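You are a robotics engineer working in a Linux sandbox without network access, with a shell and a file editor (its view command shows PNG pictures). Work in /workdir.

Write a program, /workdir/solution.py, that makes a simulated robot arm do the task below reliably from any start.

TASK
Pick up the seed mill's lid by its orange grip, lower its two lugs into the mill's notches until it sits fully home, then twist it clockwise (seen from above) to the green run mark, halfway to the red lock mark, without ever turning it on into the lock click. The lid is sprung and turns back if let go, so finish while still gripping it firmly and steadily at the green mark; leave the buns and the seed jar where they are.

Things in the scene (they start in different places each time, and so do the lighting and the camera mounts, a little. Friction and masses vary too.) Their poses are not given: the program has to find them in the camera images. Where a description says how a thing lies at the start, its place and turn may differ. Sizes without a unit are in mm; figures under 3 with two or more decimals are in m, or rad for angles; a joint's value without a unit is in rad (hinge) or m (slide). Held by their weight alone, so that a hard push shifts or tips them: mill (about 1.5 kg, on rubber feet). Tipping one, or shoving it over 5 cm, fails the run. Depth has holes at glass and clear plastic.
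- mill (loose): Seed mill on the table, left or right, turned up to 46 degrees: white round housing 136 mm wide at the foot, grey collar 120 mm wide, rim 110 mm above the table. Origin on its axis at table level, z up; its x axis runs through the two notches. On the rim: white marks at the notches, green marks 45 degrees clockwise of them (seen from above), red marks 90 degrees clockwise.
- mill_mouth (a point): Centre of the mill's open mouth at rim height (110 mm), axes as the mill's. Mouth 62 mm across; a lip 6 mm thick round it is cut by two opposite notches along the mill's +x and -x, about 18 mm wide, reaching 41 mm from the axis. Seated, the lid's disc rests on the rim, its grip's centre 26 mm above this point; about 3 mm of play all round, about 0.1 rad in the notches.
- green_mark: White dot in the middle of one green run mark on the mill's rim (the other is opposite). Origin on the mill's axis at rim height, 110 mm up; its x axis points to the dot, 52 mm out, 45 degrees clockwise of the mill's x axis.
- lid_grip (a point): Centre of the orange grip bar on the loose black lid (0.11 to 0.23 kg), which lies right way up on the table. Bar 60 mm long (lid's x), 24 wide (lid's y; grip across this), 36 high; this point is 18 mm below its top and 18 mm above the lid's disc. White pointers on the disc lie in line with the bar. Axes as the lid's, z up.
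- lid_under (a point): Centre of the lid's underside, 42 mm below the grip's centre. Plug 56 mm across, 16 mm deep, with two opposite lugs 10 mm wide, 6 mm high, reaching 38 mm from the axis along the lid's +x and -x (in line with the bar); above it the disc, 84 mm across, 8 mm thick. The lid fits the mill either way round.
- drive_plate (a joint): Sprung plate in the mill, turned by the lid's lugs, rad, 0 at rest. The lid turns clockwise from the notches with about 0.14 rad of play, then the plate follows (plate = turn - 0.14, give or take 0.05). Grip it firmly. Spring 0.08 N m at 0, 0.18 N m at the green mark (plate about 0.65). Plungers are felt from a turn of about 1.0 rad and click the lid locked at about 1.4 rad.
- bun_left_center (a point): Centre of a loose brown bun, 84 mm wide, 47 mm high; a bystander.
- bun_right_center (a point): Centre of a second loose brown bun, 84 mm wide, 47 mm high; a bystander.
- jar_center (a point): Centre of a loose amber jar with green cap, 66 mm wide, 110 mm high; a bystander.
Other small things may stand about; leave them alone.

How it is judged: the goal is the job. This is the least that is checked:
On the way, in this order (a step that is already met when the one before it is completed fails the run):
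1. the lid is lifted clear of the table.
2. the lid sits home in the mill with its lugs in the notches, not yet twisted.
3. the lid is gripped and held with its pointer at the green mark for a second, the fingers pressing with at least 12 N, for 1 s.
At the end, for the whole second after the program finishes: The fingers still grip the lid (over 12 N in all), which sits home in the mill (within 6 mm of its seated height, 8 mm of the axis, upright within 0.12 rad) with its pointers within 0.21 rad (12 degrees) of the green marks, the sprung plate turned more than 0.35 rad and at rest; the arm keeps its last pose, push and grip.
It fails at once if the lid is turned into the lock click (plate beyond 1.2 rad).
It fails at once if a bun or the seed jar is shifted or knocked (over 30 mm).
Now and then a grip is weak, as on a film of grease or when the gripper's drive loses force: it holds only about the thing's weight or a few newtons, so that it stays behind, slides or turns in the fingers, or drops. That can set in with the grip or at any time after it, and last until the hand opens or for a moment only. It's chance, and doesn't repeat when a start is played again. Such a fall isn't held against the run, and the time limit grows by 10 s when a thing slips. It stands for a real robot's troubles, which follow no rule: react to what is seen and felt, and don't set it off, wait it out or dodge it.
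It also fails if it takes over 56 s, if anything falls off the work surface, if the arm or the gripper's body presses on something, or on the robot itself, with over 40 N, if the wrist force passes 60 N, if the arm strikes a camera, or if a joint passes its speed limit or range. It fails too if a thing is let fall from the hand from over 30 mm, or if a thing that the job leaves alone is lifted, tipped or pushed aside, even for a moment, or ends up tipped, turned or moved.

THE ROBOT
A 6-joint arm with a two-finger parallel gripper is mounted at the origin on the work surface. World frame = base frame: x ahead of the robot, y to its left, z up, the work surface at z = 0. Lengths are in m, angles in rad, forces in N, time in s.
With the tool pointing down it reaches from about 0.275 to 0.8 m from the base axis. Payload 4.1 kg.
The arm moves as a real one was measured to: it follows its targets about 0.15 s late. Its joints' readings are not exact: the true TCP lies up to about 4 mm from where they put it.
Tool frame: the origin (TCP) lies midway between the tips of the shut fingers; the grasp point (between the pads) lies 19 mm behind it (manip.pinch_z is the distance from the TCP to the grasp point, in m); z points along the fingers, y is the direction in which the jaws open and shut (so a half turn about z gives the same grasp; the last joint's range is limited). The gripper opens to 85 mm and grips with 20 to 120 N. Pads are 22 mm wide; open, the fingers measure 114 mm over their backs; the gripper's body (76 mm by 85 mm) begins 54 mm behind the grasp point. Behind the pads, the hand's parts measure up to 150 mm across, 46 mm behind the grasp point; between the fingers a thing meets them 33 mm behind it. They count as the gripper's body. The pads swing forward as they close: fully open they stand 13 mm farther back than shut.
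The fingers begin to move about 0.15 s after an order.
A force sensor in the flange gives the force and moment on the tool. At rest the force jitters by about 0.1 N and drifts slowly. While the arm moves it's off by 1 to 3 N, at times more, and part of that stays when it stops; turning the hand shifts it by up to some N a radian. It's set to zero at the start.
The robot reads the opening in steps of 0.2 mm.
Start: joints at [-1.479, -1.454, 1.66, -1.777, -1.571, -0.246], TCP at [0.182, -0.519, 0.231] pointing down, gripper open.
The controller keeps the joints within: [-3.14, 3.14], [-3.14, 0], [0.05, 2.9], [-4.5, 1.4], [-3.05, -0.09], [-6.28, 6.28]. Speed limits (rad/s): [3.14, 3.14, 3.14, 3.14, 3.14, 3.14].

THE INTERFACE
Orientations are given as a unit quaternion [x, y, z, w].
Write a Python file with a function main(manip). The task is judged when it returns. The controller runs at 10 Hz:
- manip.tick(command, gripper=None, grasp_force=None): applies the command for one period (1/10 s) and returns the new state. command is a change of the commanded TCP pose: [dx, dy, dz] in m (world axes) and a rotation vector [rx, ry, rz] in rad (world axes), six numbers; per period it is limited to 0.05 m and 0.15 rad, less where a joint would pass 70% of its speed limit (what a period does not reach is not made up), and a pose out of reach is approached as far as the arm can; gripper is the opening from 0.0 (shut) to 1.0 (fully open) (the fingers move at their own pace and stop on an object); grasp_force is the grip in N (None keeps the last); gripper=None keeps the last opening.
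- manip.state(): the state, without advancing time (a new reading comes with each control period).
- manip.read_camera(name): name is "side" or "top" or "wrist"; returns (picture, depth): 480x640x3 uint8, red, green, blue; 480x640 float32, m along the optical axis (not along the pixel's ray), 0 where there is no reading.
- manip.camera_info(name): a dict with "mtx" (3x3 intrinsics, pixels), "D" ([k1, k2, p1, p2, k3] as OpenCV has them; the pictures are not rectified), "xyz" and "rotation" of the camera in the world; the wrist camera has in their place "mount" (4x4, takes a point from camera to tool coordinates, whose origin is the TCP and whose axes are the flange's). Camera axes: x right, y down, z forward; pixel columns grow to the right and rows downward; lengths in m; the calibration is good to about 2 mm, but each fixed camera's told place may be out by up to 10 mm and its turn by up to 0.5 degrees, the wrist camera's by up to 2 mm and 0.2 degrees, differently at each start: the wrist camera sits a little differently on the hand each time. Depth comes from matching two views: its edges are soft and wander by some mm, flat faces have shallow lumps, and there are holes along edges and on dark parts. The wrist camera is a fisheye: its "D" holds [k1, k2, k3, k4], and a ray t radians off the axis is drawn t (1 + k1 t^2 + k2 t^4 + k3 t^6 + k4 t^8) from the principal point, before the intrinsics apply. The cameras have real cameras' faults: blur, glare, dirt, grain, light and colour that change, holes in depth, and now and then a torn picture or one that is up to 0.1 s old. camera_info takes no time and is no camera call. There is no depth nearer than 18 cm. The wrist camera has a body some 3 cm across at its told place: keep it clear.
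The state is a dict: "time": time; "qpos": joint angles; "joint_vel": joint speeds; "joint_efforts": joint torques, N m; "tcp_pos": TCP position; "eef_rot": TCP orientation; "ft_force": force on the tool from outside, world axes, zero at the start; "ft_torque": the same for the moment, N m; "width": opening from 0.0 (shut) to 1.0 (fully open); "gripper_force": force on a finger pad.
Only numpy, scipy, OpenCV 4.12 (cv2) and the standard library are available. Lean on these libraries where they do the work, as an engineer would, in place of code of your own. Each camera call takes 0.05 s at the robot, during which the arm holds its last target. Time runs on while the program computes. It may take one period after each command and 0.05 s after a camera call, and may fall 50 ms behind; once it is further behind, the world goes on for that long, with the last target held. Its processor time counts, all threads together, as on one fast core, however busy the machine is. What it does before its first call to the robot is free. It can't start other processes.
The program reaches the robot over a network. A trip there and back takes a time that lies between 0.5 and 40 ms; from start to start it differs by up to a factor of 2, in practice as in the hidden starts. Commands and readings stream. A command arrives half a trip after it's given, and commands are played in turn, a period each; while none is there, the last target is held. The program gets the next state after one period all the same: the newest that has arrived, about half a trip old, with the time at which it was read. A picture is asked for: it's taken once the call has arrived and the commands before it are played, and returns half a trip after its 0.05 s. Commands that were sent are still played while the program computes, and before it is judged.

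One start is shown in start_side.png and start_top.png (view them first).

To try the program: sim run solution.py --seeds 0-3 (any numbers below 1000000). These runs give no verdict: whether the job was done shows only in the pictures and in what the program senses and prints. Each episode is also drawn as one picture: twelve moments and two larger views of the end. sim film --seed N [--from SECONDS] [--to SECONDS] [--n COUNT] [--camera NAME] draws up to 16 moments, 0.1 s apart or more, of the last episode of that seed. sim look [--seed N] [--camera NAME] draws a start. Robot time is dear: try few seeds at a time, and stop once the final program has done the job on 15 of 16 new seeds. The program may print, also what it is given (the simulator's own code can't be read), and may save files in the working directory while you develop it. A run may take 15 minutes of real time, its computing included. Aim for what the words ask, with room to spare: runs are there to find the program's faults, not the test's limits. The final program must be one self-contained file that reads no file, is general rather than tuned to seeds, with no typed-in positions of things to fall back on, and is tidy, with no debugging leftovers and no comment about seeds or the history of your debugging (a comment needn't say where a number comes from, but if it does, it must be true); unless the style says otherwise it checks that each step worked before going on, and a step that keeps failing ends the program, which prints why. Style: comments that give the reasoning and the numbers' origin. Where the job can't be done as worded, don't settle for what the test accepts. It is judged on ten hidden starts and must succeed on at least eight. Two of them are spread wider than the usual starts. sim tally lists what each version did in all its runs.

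View /workdir/start_side.png

View /workdir/start_top.png

```bash
cd /workdir; ls -la; sim --help; sim run --help; sim film --help; sim look --help; nproc; python3 -c "import matplotlib; print(1)"
```

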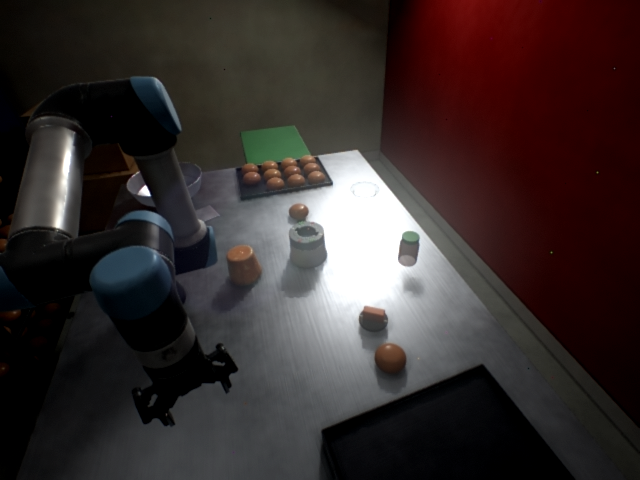

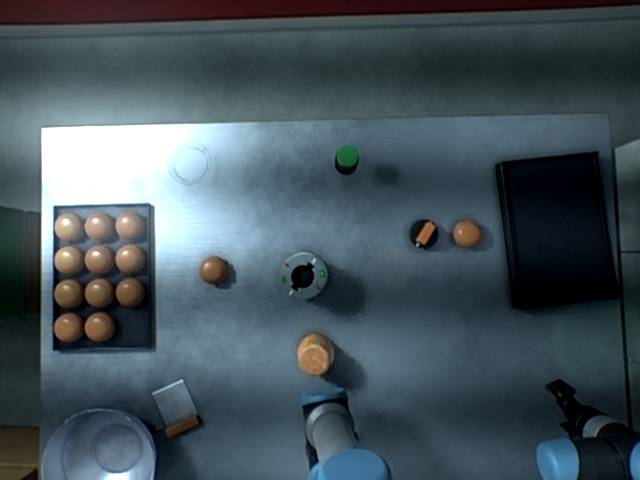

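```text
total 668
drwxr-xr-x  3 agent agent   4096 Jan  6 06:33 .
drwxr-xr-x 23 root  root    4096 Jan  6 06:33 ..
drwxr-xr-x  2 agent agent   4096 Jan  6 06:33 pics
-rw-r--r--  1 agent agent 294460 Jan  1  1970 start_side.png
-rw-r--r--  1 agent agent 374678 Jan  1  1970 start_top.png
usage: sim [-h] {run,look,film,tally} ...

positional arguments:
  {run,look,film,tally}

options:
  -h, --help            show this help message and exit
usage: sim run [-h] [--seeds SEEDS] [--film] program

positional arguments:
  program

options:
  -h, --help     show this help message and exit
  --seeds SEEDS
  --film
usage: sim film [-h] [--seed SEED] [--from START] [--to STOP] [--n N]
                [--camera CAMERA]

options:
  -h, --help       show this help message and exit
  --seed SEED
  --from START
  --to STOP
  --n N
  --camera CAMERA
usage: sim look [-h] [--seed SEED] [--camera CAMERA]

options:
  -h, --help       show this help message and exit
  --seed SEED
  --camera CAMERA
4
Traceback (most recent call last):
  File "<string>", line 1, in <module>
    import matplotlib; print(1)
    ^^^^^^^^^^^^^^^^^
ModuleNotFoundError: No module named 'matplotlib'
```

```bash
cd /workdir; for s in 1 2 3 4 5 6; do sim look --seed $s --camera top; done; sim look --seed 1 --camera wrist; ls pics; sim tally
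```

```text
picture: /workdir/pics/look_1.png
picture: /workdir/pics/look_2.png
picture: /workdir/pics/look_3.png
picture: /workdir/pics/look_4.png
picture: /workdir/pics/look_5.png
picture: /workdir/pics/look_6.png
picture: /workdir/pics/look_7.png
look_1.png
look_2.png
look_3.png
look_4.png
look_5.png
look_6.png
look_7.png
no runs yet
```

```bash
cd /workdir; python3 -c "
import cv2,numpy as np
im=[cv2.imread(f'pics/look_{i}.png') for i in range(1,8)]
print([i.shape for i in im])
cv2.imwrite('m.png',np.vstack([np.hstack(im[0:3]),np.hstack(im[3:6])]))"
```

View /workdir/m.png

View /workdir/pics/look_7.png

```text
[(480, 640, 3), (480, 640, 3), (480, 640, 3), (480, 640, 3), (480, 640, 3), (480, 640, 3), (480, 640, 3)]
```

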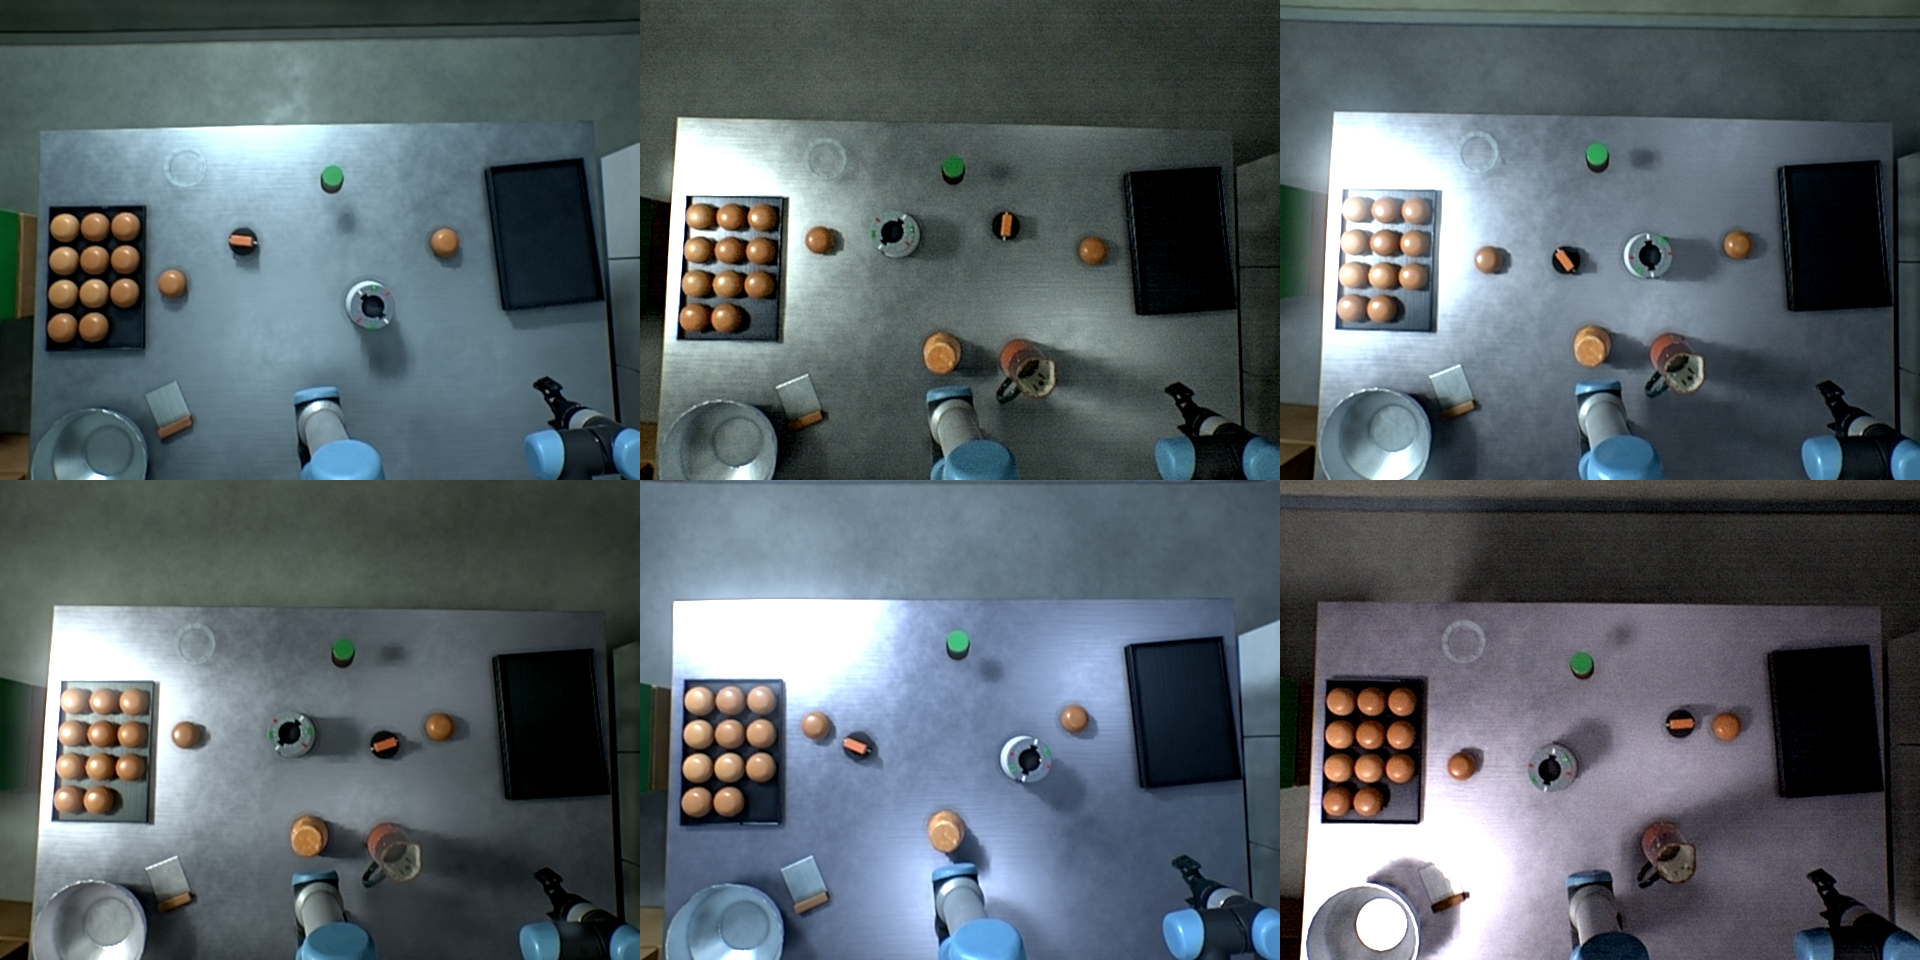

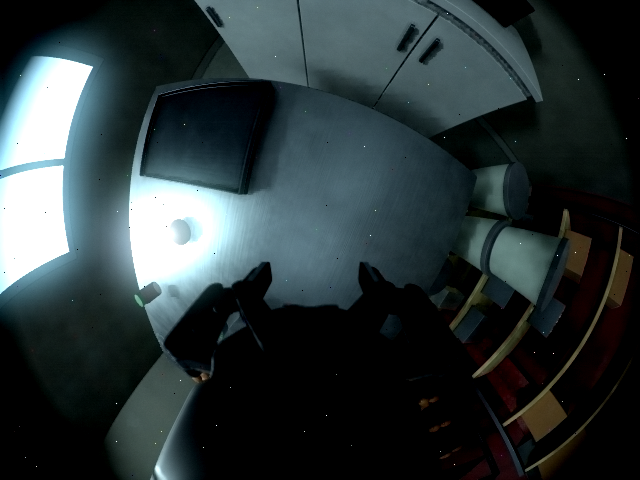

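```bash
cd /workdir; mkdir -p d; cat > probe.py <<'E'
import numpy as np, pickle, time
def main(manip):
    out={}
    for c in ("top","side","wrist"):
        out[c]=(manip.camera_info(c),[manip.read_camera(c) for _ in range(2)])
        print(c,manip.camera_info(c))
    out['s']=manip.state(); print(manip.state(), manip.pinch_z, [a for a in dir(manip) if a[0]!='_'])
    pickle.dump(out,open('d/p_%d.pkl'%int(time.time()*1000),'wb'))
E
sim run probe.py --seeds 0-2; ls d pics
```

```text
seed 0: ran (1.62 s)
  peaks (forces smoothed over 0.04 s; joint_speed as a share of its limit): {'wrist_N': 0.02, 'joint_speed': 0.0}
  printed:
    top {'mtx': array([[436.02666667,   0.        , 319.5       ],
           [  0.        , 436.02666667, 239.5       ],
           [  0.        ,   0.        ,   1.        ]]), 'D': array([-0.05,  0.06,  0.  ,  0.  ,  0.  ]), 'xyz': array([ 0.51628151, -0.00257024,  1.26945017]), 'rotation': array([-0.70314871,  0.7103178 , -0.02340564,  0.02197017])}
    side {'mtx': array([[347.22      ,   0.        , 337.19333333],
           [  0.        , 347.22      , 243.21333333],
           [  0.        ,   0.        ,   1.        ]]), 'D': array([0., 0., 0., 0., 0.]), 'xyz': array([ 0.33034614, -0.85364592,  0.8011893 ]), 'rotation': array([ 0.89203192, -0.1311442 ,  0.06481321, -0.42764413])}
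    wrist {'mtx': array([[152.5 ,   0.  , 320.5 ],
           [  0.  , 152.2 , 237.15],
           [  0.  ,   0.  ,   1.  ]]), 'D': array([ 0.1013, -0.0175,  0.    ,  0.    ]), 'mount': array([[-1.15442528e-03, -9.61815895e-01, -2.73694814e-01,
             6.99219685e-02],
           [ 9.99998680e-01, -7.97299149e-04, -1.41606175e-03,
             5.03830580e-03],
           [ 1.14377406e-03, -2.73696088e-01,  9.61815545e-01,
            -1.42621815e-01],
           [ 0.00000000e+00,  0.00000000e+00,  0.00000000e+00,
             1.00000000e+00]])}
    {'time': 0.3167, 'qpos': array([-1.479096, -1.453512,  1.659984, -1.77732 , -1.570776, -0.246144]), 'joint_vel': array([-0.00069424, -0.00044204, -0.00076147, -0.00038253, -0.00058818,
           -0.00131577]), 'joint_efforts': array([-1.26561653e-02, -2.78708775e+01, -2.27210784e+01, -2.53769742e+00,
           -7.89360764e-03, -1.55928187e-02]), 'tcp_pos': array([ 0.18228877, -0.51890748,  0.23132227]), 'eef_rot': array([ 8.15920967e-01, -5.78163451e-01,  2.45250118e-05,  1.30133959e-05]), 'ft_force': array([-0.04910326, -0.16680758,  0.01903643]), 'ft_torque': array([-0.00365075,  0.00289541,  0.00231574]), 'gripper_force': 0.0, 'width': 1.0009133489461357} 0.0187 ['MotionError', 'camera_info', 'pinch_z', 'read_camera', 'state', 'tick']
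seed 1: ran (1.63 s)
  peaks (forces smoothed over 0.04 s; joint_speed as a share of its limit): {'wrist_N': 0.02, 'joint_speed': 0.0}
  printed:
    top {'mtx': array([[436.02666667,   0.        , 319.5       ],
           [  0.        , 436.02666667, 239.5       ],
           [  0.        ,   0.        ,   1.        ]]), 'D': array([-0.05,  0.06,  0.  ,  0.  ,  0.  ]), 'xyz': array([0.49382838, 0.00951225, 1.28733359]), 'rotation': array([-0.69944801,  0.71371963, -0.02469041,  0.02769763])}
    side {'mtx': array([[347.22      ,   0.        , 337.19333333],
           [  0.        , 347.22      , 243.21333333],
           [  0.        ,   0.        ,   1.        ]]), 'D': array([0., 0., 0., 0., 0.]), 'xyz': array([ 0.33002443, -0.83973281,  0.81608835]), 'rotation': array([ 0.89253612, -0.14772084,  0.05713411, -0.42224817])}
    wrist {'mtx': array([[152.5 ,   0.  , 320.5 ],
           [  0.  , 152.2 , 237.15],
           [  0.  ,   0.  ,   1.  ]]), 'D': array([ 0.1013, -0.0175,  0.    ,  0.    ]), 'mount': array([[-1.15442528e-03, -9.61815895e-01, -2.73694814e-01,
             6.99219453e-02],
           [ 9.99998680e-01, -7.97299149e-04, -1.41606175e-03,
             5.03838234e-03],
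           [ 1.14377406e-03, -2.73696088e-01,  9.61815545e-01,
            -1.42621240e-01],
           [ 0.00000000e+00,  0.00000000e+00,  0.00000000e+00,
             1.00000000e+00]])}
    {'time': 0.3333, 'qpos': array([-1.479108, -1.453476,  1.660032, -1.777296, -1.570812, -0.246084]), 'joint_vel': array([-0.00175986,  0.00054696,  0.00190776,  0.00164153, -0.00144225,
           -0.00097652]), 'joint_efforts': array([-7.83040355e-03, -2.78923298e+01, -2.27002945e+01, -2.51339297e+00,
           -2.22104865e-02,  1.33154578e-03]), 'tcp_pos': array([ 0.18227082, -0.51888957,  0.23127745]), 'eef_rot': array([ 8.15900152e-01, -5.78192823e-01, -2.42715504e-05, -1.62935919e-05]), 'ft_force': array([ 0.11894813, -0.2775631 , -0.30230387]), 'ft_torque': array([0.00344786, 0.00430691, 0.00617849]), 'gripper_force': 0.0, 'width': 1.0009133489461357} 0.0187 ['MotionError', 'camera_info', 'pinch_z', 'read_camera', 'state', 'tick']
seed 2: ran (1.62 s)
  peaks (forces smoothed over 0.04 s; joint_speed as a share of its limit): {'wrist_N': 0.02, 'joint_speed': 0.0}
  printed:
    top {'mtx': array([[436.02666667,   0.        , 319.5       ],
           [  0.        , 436.02666667, 239.5       ],
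           [  0.        ,   0.        ,   1.        ]]), 'D': array([-0.05,  0.06,  0.  ,  0.  ,  0.  ]), 'xyz': array([0.50876435, 0.02455463, 1.29711199]), 'rotation': array([ 0.71181933, -0.70135782,  0.03348864, -0.01699873])}
    side {'mtx': array([[347.22      ,   0.        , 337.19333333],
           [  0.        , 347.22      , 243.21333333],
           [  0.        ,   0.        ,   1.        ]]), 'D': array([0., 0., 0., 0., 0.]), 'xyz': array([ 0.32740448, -0.83333738,  0.83855247]), 'rotation': array([ 0.89762741, -0.13933616,  0.07090128, -0.41209644])}
    wrist {'mtx': array([[152.5 ,   0.  , 320.5 ],
           [  0.  , 152.2 , 237.15],
           [  0.  ,   0.  ,   1.  ]]), 'D': array([ 0.1013, -0.0175,  0.    ,  0.    ]), 'mount': array([[-1.15442528e-03, -9.61815895e-01, -2.73694814e-01,
             6.99227946e-02],
           [ 9.99998680e-01, -7.97299149e-04, -1.41606175e-03,
             5.03695513e-03],
           [ 1.14377406e-03, -2.73696088e-01,  9.61815545e-01,
            -1.42619835e-01],
           [ 0.00000000e+00,  0.00000000e+00,  0.00000000e+00,
             1.00000000e+00]])}
    {'time': 0.325, 'qpos': array([-1.479144, -1.453476,  1.660044, -1.777272, -1.570788, -0.246072]), 'joint_vel': array([-0.00086589,  0.00055497,  0.00113992,  0.00063219,  0.00051526,
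           -0.00070642]), 'joint_efforts': array([ 4.41606085e-03, -2.78969869e+01, -2.27298304e+01, -2.53341688e+00,
            6.62773903e-03, -3.49966120e-02]), 'tcp_pos': array([ 0.18225768, -0.51888477,  0.23126925]), 'eef_rot': array([ 8.15886274e-01, -5.78212405e-01, -2.68651147e-05, -3.77711365e-05]), 'ft_force': array([0.17203621, 0.3330569 , 0.09973135]), 'ft_torque': array([-0.00989313,  0.00514858,  0.01162183]), 'gripper_force': 0.0, 'width': 1.0009133489461357} 0.0187 ['MotionError', 'camera_info', 'pinch_z', 'read_camera', 'state', 'tick']
3 run
d:
p_1799217249697.pkl
p_1799217250216.pkl
p_1799217250563.pkl

pics:
look_1.png
look_2.png
look_3.png
look_4.png
look_5.png
look_6.png
look_7.png
```

```bash
cd /workdir; cat > hm.py <<'E'
import cv2,numpy as np,pickle,glob
from scipy.spatial.transform import Rotation as R
rows=[]
for f in sorted(glob.glob('d/p_*')):
    o=pickle.load(open(f,'rb')); info,fr=o['top']; im,d=fr[0]
    u,v=np.meshgrid(np.arange(640.),np.arange(480.))
    n=cv2.undistortPoints(np.stack([u,v],-1).reshape(-1,1,2),info['mtx'],info['D']).reshape(480,640,2)
    P=np.dstack([n*d[...,None],d])@R.from_quat(info['rotation']).as_matrix().T+info['xyz']
    z=P[...,2]; h=cv2.applyColorMap(np.clip((z+.02)/.2*255,0,255).astype('u1'),cv2.COLORMAP_TURBO); h[d==0]=0
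    print(np.percentile(z[150:400,170:480][d[150:400,170:480]>0],[5,25,50,75,99.9]))
    rows.append(cv2.resize(np.hstack([im[120:420,140:520,::-1],h[120:420,140:520]]),None,fx=2,fy=2,interpolation=cv2.INTER_NEAREST))
cv2.imwrite('m.png',np.vstack(rows))
E
python3 hm.py
```

View /workdir/m.png

```text
[-0.01184517 -0.0075787  -0.00448731 -0.00115888  0.21407881]
[-0.0031372   0.00068039  0.00347139  0.00670304  0.22490293]
[0.00047552 0.0041626  0.00680866 0.009969   0.22482847]
```

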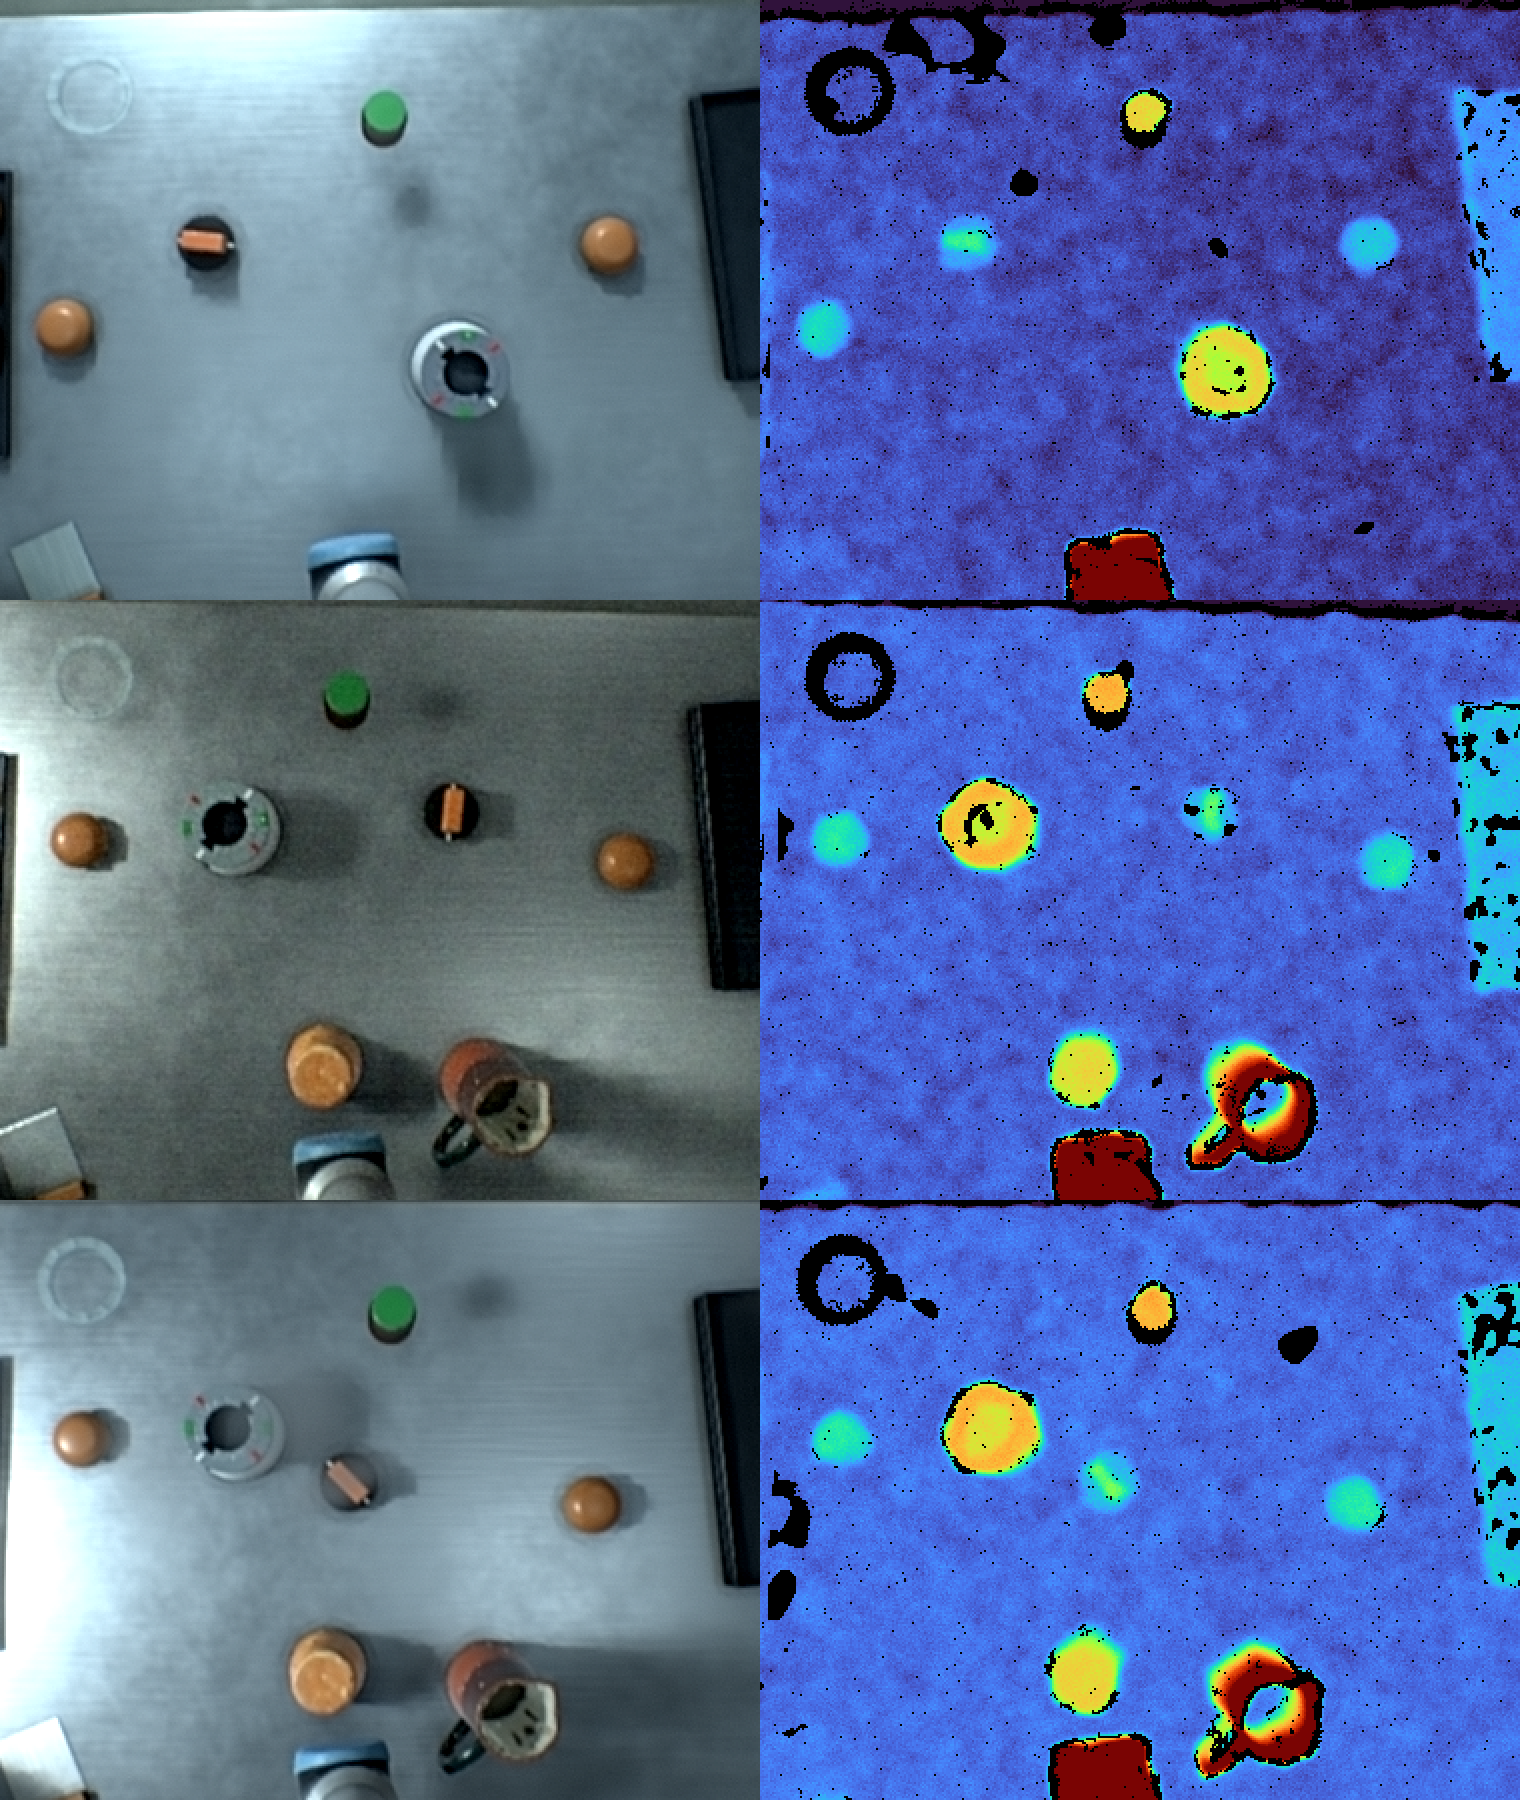

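```bash
cd /workdir; cat > v0.py <<'E'
import numpy as np, cv2, pickle, time
from scipy.spatial.transform import Rotation as R

class View:
    def __init__(s, info, rgb, depth, tool=None):
        s.K, s.D, s.rgb, s.depth = info['mtx'], np.asarray(info['D'],float), rgb, depth
        s.fish = 'mount' in info
        if s.fish:
            T = tool@info['mount']; s.R, s.p = T[:3,:3], T[:3,3]
        else:
            s.R, s.p = R.from_quat(info['rotation']).as_matrix(), np.asarray(info['xyz'])
    def project(s, P):
        c=(np.asarray(P)-s.p)@s.R
        r=np.hypot(c[...,0],c[...,1])+1e-12
        if s.fish:
            t=np.arctan2(r,c[...,2]); k=t*np.polyval([*s.D[::-1],1],t*t)/r
        else:
            t=r/c[...,2]; k=np.polyval([s.D[4],s.D[1],s.D[0],1],t*t)/c[...,2]
        return np.stack([c[...,0]*k*s.K[0,0]+s.K[0,2],c[...,1]*k*s.K[1,1]+s.K[1,2]],-1)
    def sample(s, img, P, interp=cv2.INTER_LINEAR):
        return cv2.remap(img, s.project(P).astype('f4'), None, interp)

CELL=.0025
def grid(z):
    x,y=np.meshgrid(np.arange(.2,.9,CELL),np.arange(-.55,.55,CELL),indexing='ij')
    return np.dstack([x,y,np.full_like(x,z)])
def heights(v):
    u,w=np.meshgrid(np.arange(640.),np.arange(480.))
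    n=cv2.undistortPoints(np.dstack([u,w]).reshape(-1,1,2),v.K,v.D).reshape(480,640,2)
    P=np.dstack([n*v.depth[...,None],v.depth])@v.R.T+v.p
    ok=(v.depth>0)&(abs(P[...,2])<.025)&(abs(P[...,0]-.5)<.3)&(abs(P[...,1])<.45)
    Q=P[ok][::7]; A=np.c_[Q[:,:2],np.ones(len(Q))]; c=np.linalg.lstsq(A,Q[:,2],rcond=None)[0]
    h=P[...,2]-P[...,:2]@c[:2]-c[2]; h[v.depth==0]=np.nan
    return h.astype('f4')
def coarse(v):
    h=heights(v)
    G=grid(.11); H=v.sample(h,G,cv2.INTER_NEAREST)
    a=np.arange(-36,37)*CELL; X,Y=np.meshgrid(a,a,indexing='ij'); r=np.hypot(X,Y)
    mean=lambda m,k: cv2.filter2D(m.astype('f4'),-1,(k/k.sum()).astype('f4'))
    at=abs(H-.11)<.015
    S=mean(at,(r>.036)&(r<.056))-mean(H>.07,(r>.07)&(r<.085))
    i=np.unravel_index(S.argmax(),S.shape); mill=G[i]; ms=S[i]
    t=np.arange(180)*np.pi/90
    best=(-1,)
    f=v.rgb.astype('f4')
    ring=np.stack([np.stack([q*np.cos(t),q*np.sin(t),0*t],-1) for q in (.048,.052,.056)])
    for dx in np.arange(-6,7,2)*1e-3:
      for dy in np.arange(-6,7,2)*1e-3:
        c=v.sample(f,ring+mill+[dx,dy,0]).mean(0); c=c/np.median(c,0); c=(c[:90]+c[90:])/2
        g=c[:,1]-c[:,0]; w=c.mean(1)-1
        s=w+np.roll(g,22)-np.roll(g,45)
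        s=s+np.roll(s,1)+np.roll(s,-1)
        if s.max()>best[0]: best=(s.max(),mill+[dx,dy,0],t[s.argmax()])
    G=grid(.06); C=v.sample(f,G); H=v.sample(h,G,cv2.INTER_NEAREST)
    o=((C[...,0]-C[...,2])/(C.sum(-1)+30)).astype('f4')
    tall=mean((H>.03)&(H<.075),r<.012)
    bl=(-1,)
    for ang in np.arange(0,np.pi,np.pi/18):
        p,q=abs(X*np.cos(ang)+Y*np.sin(ang)),abs(-X*np.sin(ang)+Y*np.cos(ang))
        k=((p<.03)&(q<.012)).astype('f4')[20:-20,20:-20]
        s=cv2.matchTemplate(o,k,cv2.TM_CCOEFF_NORMED); s=np.pad(s,16)*(tall>.3)
        i=np.unravel_index(s.argmax(),s.shape)
        if s[i]>bl[0]: bl=(s[i],G[i],ang)
    return (ms,)+best,bl
def wrap(a,p=np.pi): return (a+p/2)%p-p/2
def down(yaw): return R.from_euler('z',yaw)*R.from_euler('x',np.pi)
LOG=[];FR=[]
class Arm:
    def __init__(s,m):
        s.m=m; s.s=m.state(); s.p=s.s['tcp_pos'].copy(); s.r=R.from_quat(s.s['eef_rot'])
    def step(s,p=None,r=None,**k):
        p=s.p if p is None else np.array(p); r=s.r if r is None else r
        s.s=s.m.tick(np.r_[p-s.p,(r*s.r.inv()).as_rotvec()],**k); s.p,s.r=p,r
        LOG.append(dict(s.s,cmd=p,cr=r.as_quat()))
    def move(s,p,yaw,v=.035,w=.13,**k):
        p0,r0=s.p,s.r; d=np.array(p)-p0; rv=(down(yaw)*r0.inv()).as_rotvec()
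        n=int(max(np.linalg.norm(d)/v*1.57,np.linalg.norm(rv)/w*1.57,4))+1
        for i in range(1,n+1):
            u=.5-.5*np.cos(np.pi*i/n); s.step(p0+u*d,R.from_rotvec(u*rv)*r0,**k)
    def wait(s,n,**k):
        for _ in range(n): s.step(**k)
    def snap(s,tag,c='wrist'):
        im,d=s.m.read_camera(c); FR.append((tag,c,s.m.camera_info(c),im,d,s.m.state()))
def main(m):
  try:
    a=Arm(m); a.snap('top','top'); a.snap('side','side'); f=FR[0]
    M,L=coarse(View(f[2],f[3],f[4])); print(M,L)
    mp,my=M[2],wrap(M[3]); lp,ly=L[1],wrap(L[2])
    e=lambda y:np.array([np.cos(y),np.sin(y),0]); Z=np.array([0,0,1.])
    a.move(a.p+[.05,0,.06],-1.1,gripper=.7)
    a.move(np.r_[mp[:2],.28]-.045*e(my),my); a.move(mp+.04*Z-.045*e(my),my); a.wait(4); a.snap('mill'); a.snap('mill')
    a.move(mp+.04*Z,my); a.wait(4); a.snap('mill0')
    a.move(np.r_[lp[:2],.16]-.045*e(ly),ly); a.move(np.r_[lp[:2],.085]-.045*e(ly),ly); a.wait(4); a.snap('lid'); a.snap('lid')
    a.move(np.r_[lp[:2],.085],ly); a.wait(4); a.snap('lid0')
    a.move(np.r_[lp[:2],.034],ly,v=.015); a.wait(4); a.snap('pre')
    a.wait(12,gripper=0,grasp_force=50); a.snap('grip')
    a.move(np.r_[lp[:2],.16],ly); a.wait(4); a.snap('lift')
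    a.move(np.r_[mp[:2],.16],my); a.wait(4); a.snap('over')
    f0=a.s['ft_force'].copy()
    while a.p[2]>.12 and a.s['ft_force'][2]-f0[2]<5: a.step(a.p-.0007*Z)
    a.wait(6); a.snap('touch'); a.snap('touch','top')
  finally:
    pickle.dump((LOG,FR,M,L),open('d/a_%d.pkl'%int(time.time()*1000),'wb'))
E
python3 -c "
from v0 import *
import glob
for f in sorted(glob.glob('d/p_*')):
    o=pickle.load(open(f,'rb')); info,fr=o['top']; t=time.time(); print(coarse(View(info,*fr[0])),time.time()-t)
"
```

```text
((np.float32(0.90909094), np.float32(4.3917284), array([ 0.398, -0.125,  0.11 ]), np.float64(0.7330382858376184)), (np.float32(0.7237094), array([0.58 , 0.235, 0.06 ]), np.float64(1.3962634015954636))) 0.19861721992492676
((np.float32(0.9220779), np.float32(3.5264487), array([0.6125, 0.1835, 0.11  ]), np.float64(2.478367537831948)), (np.float32(0.71545106), array([ 0.6375, -0.14  ,  0.06  ]), np.float64(2.96705972839036))) 0.12900924682617188
((np.float32(0.9177489), np.float32(2.656834), array([0.6075, 0.1715, 0.11  ]), np.float64(2.3736477827122884)), (np.float32(0.8089627), array([0.5325, 0.01  , 0.06  ]), np.float64(0.6981317007977318))) 0.12984991073608398
```

```bash
cd /workdir; sim run v0.py --seeds 0-2; cat > sh.py <<'E'
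import cv2,numpy as np,pickle,glob,sys
rows=[]
for f in sorted(glob.glob('d/a_*')):
    LOG,FR,M,L=pickle.load(open(f,'rb'))
    ims=[x[3][130:370,200:440,::-1] for x in FR if x[1]=='wrist']
    ims=[ims[i] for i in (0,2,3,5,7,8,9,10)]
    ims=[cv2.resize(i,None,fx=2,fy=2,interpolation=cv2.INTER_CUBIC) for i in ims]
    rows+= [np.hstack(ims[:4]),np.hstack(ims[4:])]
cv2.imwrite('m.png',np.vstack(rows[:4]));cv2.imwrite('m2.png',np.vstack(rows[4:]))
E
python3 sh.py
```

View /workdir/m.png

View /workdir/m2.png

```text
seed 0: ran (20.26 s, 0.12 s of it while the program computed)
  peaks (forces smoothed over 0.04 s; joint_speed as a share of its limit): {'wrist_N': 13.39, 'joint_speed': 0.5}
  printed:
    (np.float32(0.9177489), np.float32(2.656834), array([0.6075, 0.1715, 0.11  ]), np.float64(2.3736477827122884)) (np.float32(0.8089627), array([0.5325, 0.01  , 0.06  ]), np.float64(0.6981317007977318))
seed 1: ran (18.94 s, 0.12 s of it while the program computed)
  peaks (forces smoothed over 0.04 s; joint_speed as a share of its limit): {'wrist_N': 25.92, 'joint_speed': 0.27}
  printed:
    (np.float32(0.90909094), np.float32(4.3917284), array([ 0.398, -0.125,  0.11 ]), np.float64(0.7330382858376184)) (np.float32(0.7237094), array([0.58 , 0.235, 0.06 ]), np.float64(1.3962634015954636))
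seed 2: ran (19.72 s, 0.12 s of it while the program computed)
  peaks (forces smoothed over 0.04 s; joint_speed as a share of its limit): {'wrist_N': 10.43, 'joint_speed': 0.33}
  printed:
    (np.float32(0.9220779), np.float32(3.5264487), array([0.6125, 0.1835, 0.11  ]), np.float64(2.478367537831948)) (np.float32(0.71545106), array([ 0.6375, -0.14  ,  0.06  ]), np.float64(2.96705972839036))
seed 0 drawn, picture: /workdir/pics/film_6_0.png
seed 1 drawn, picture: /workdir/pics/film_6_1.png
seed 2 drawn, picture: /workdir/pics/film_6_2.png
3 run
```

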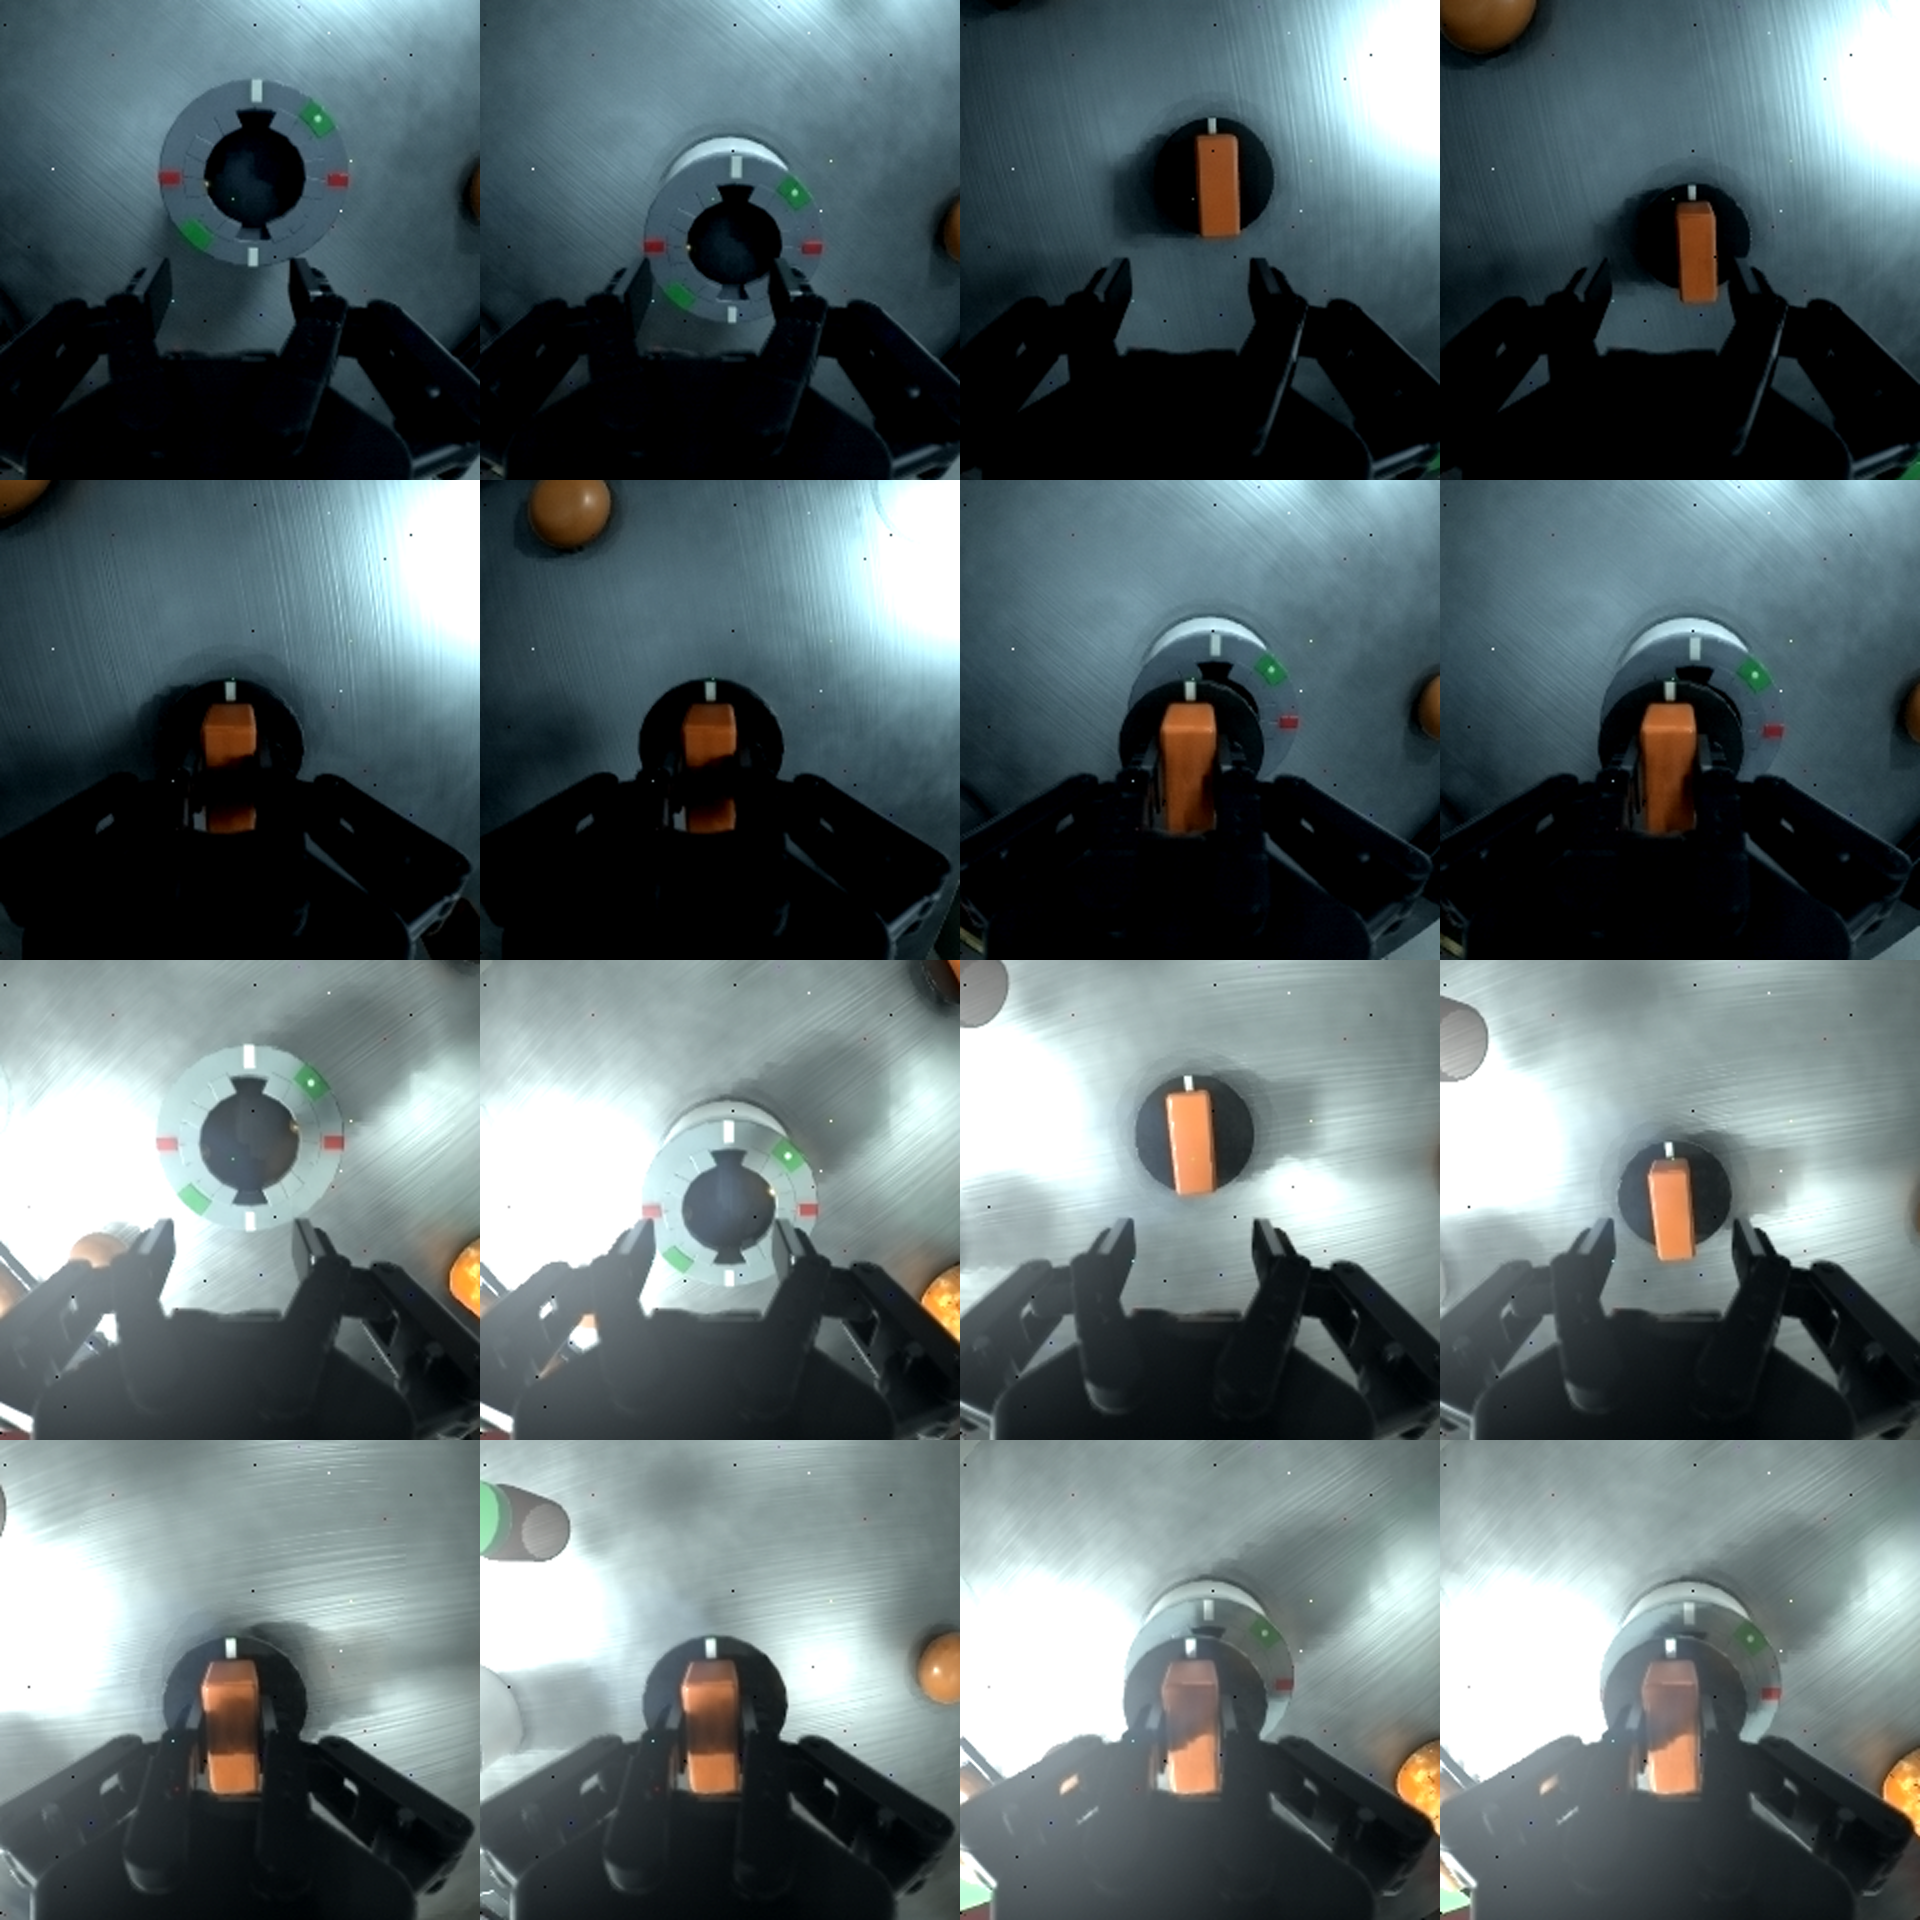

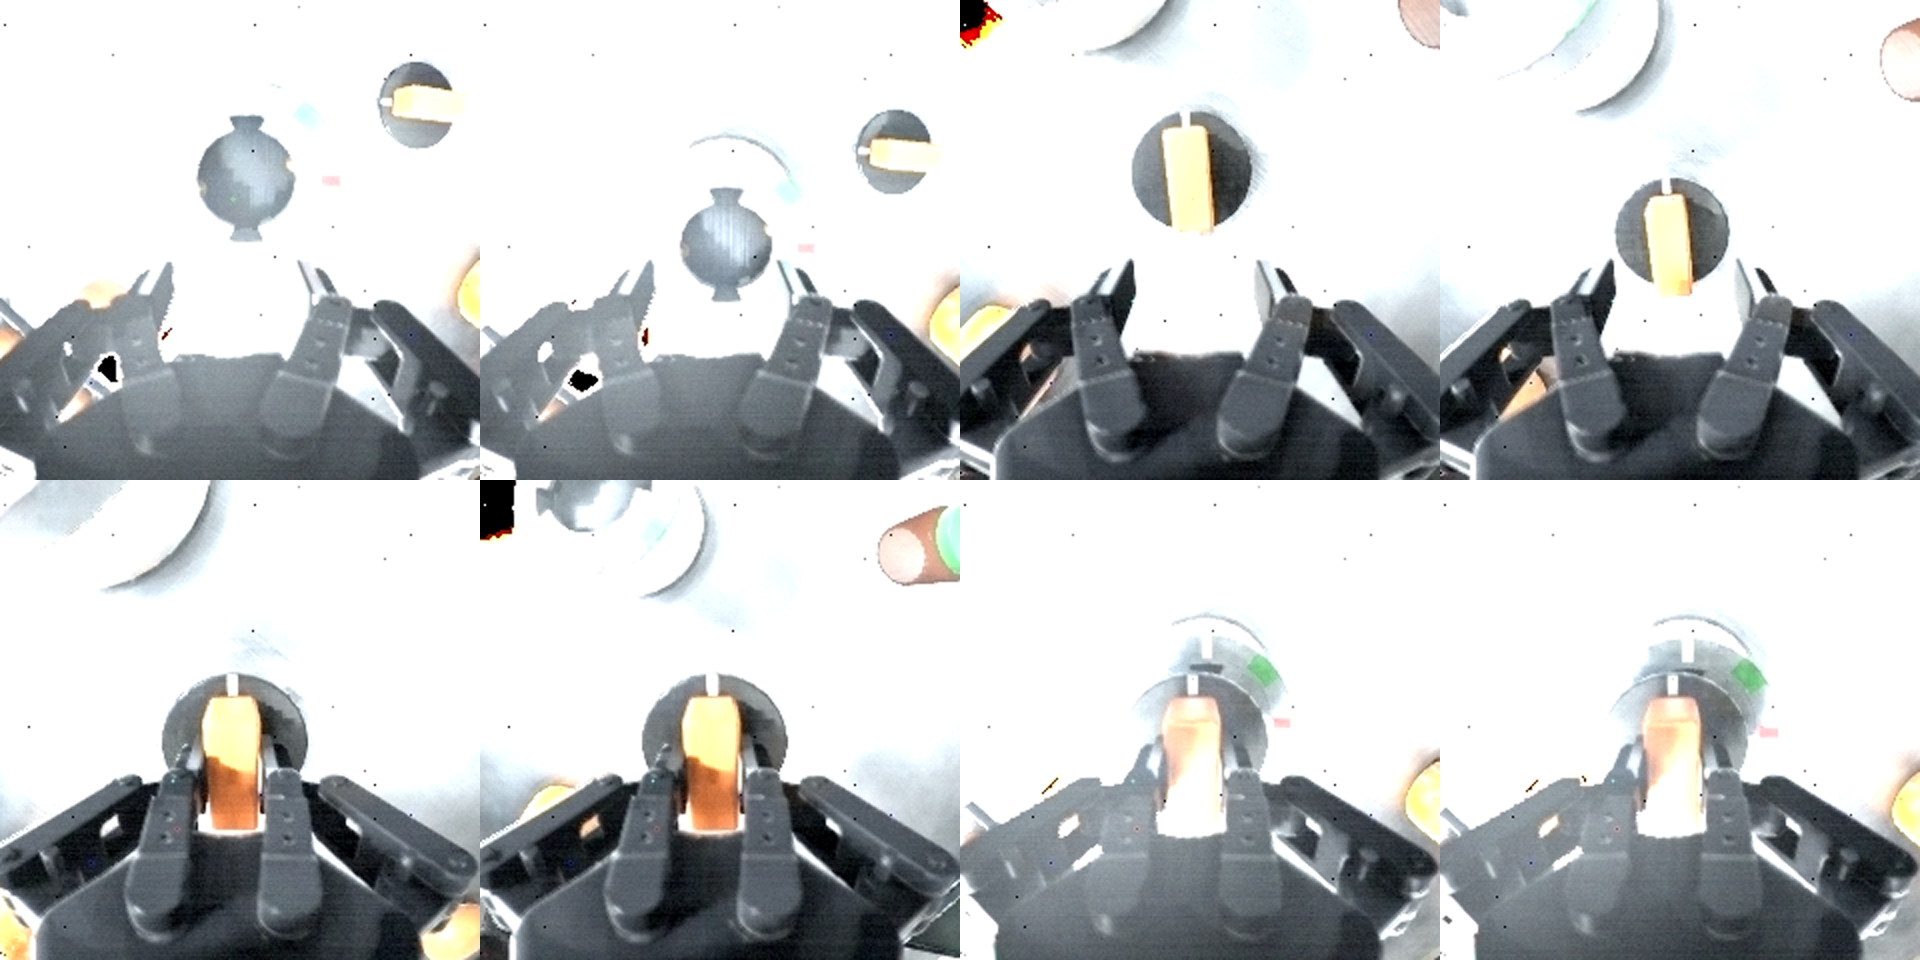

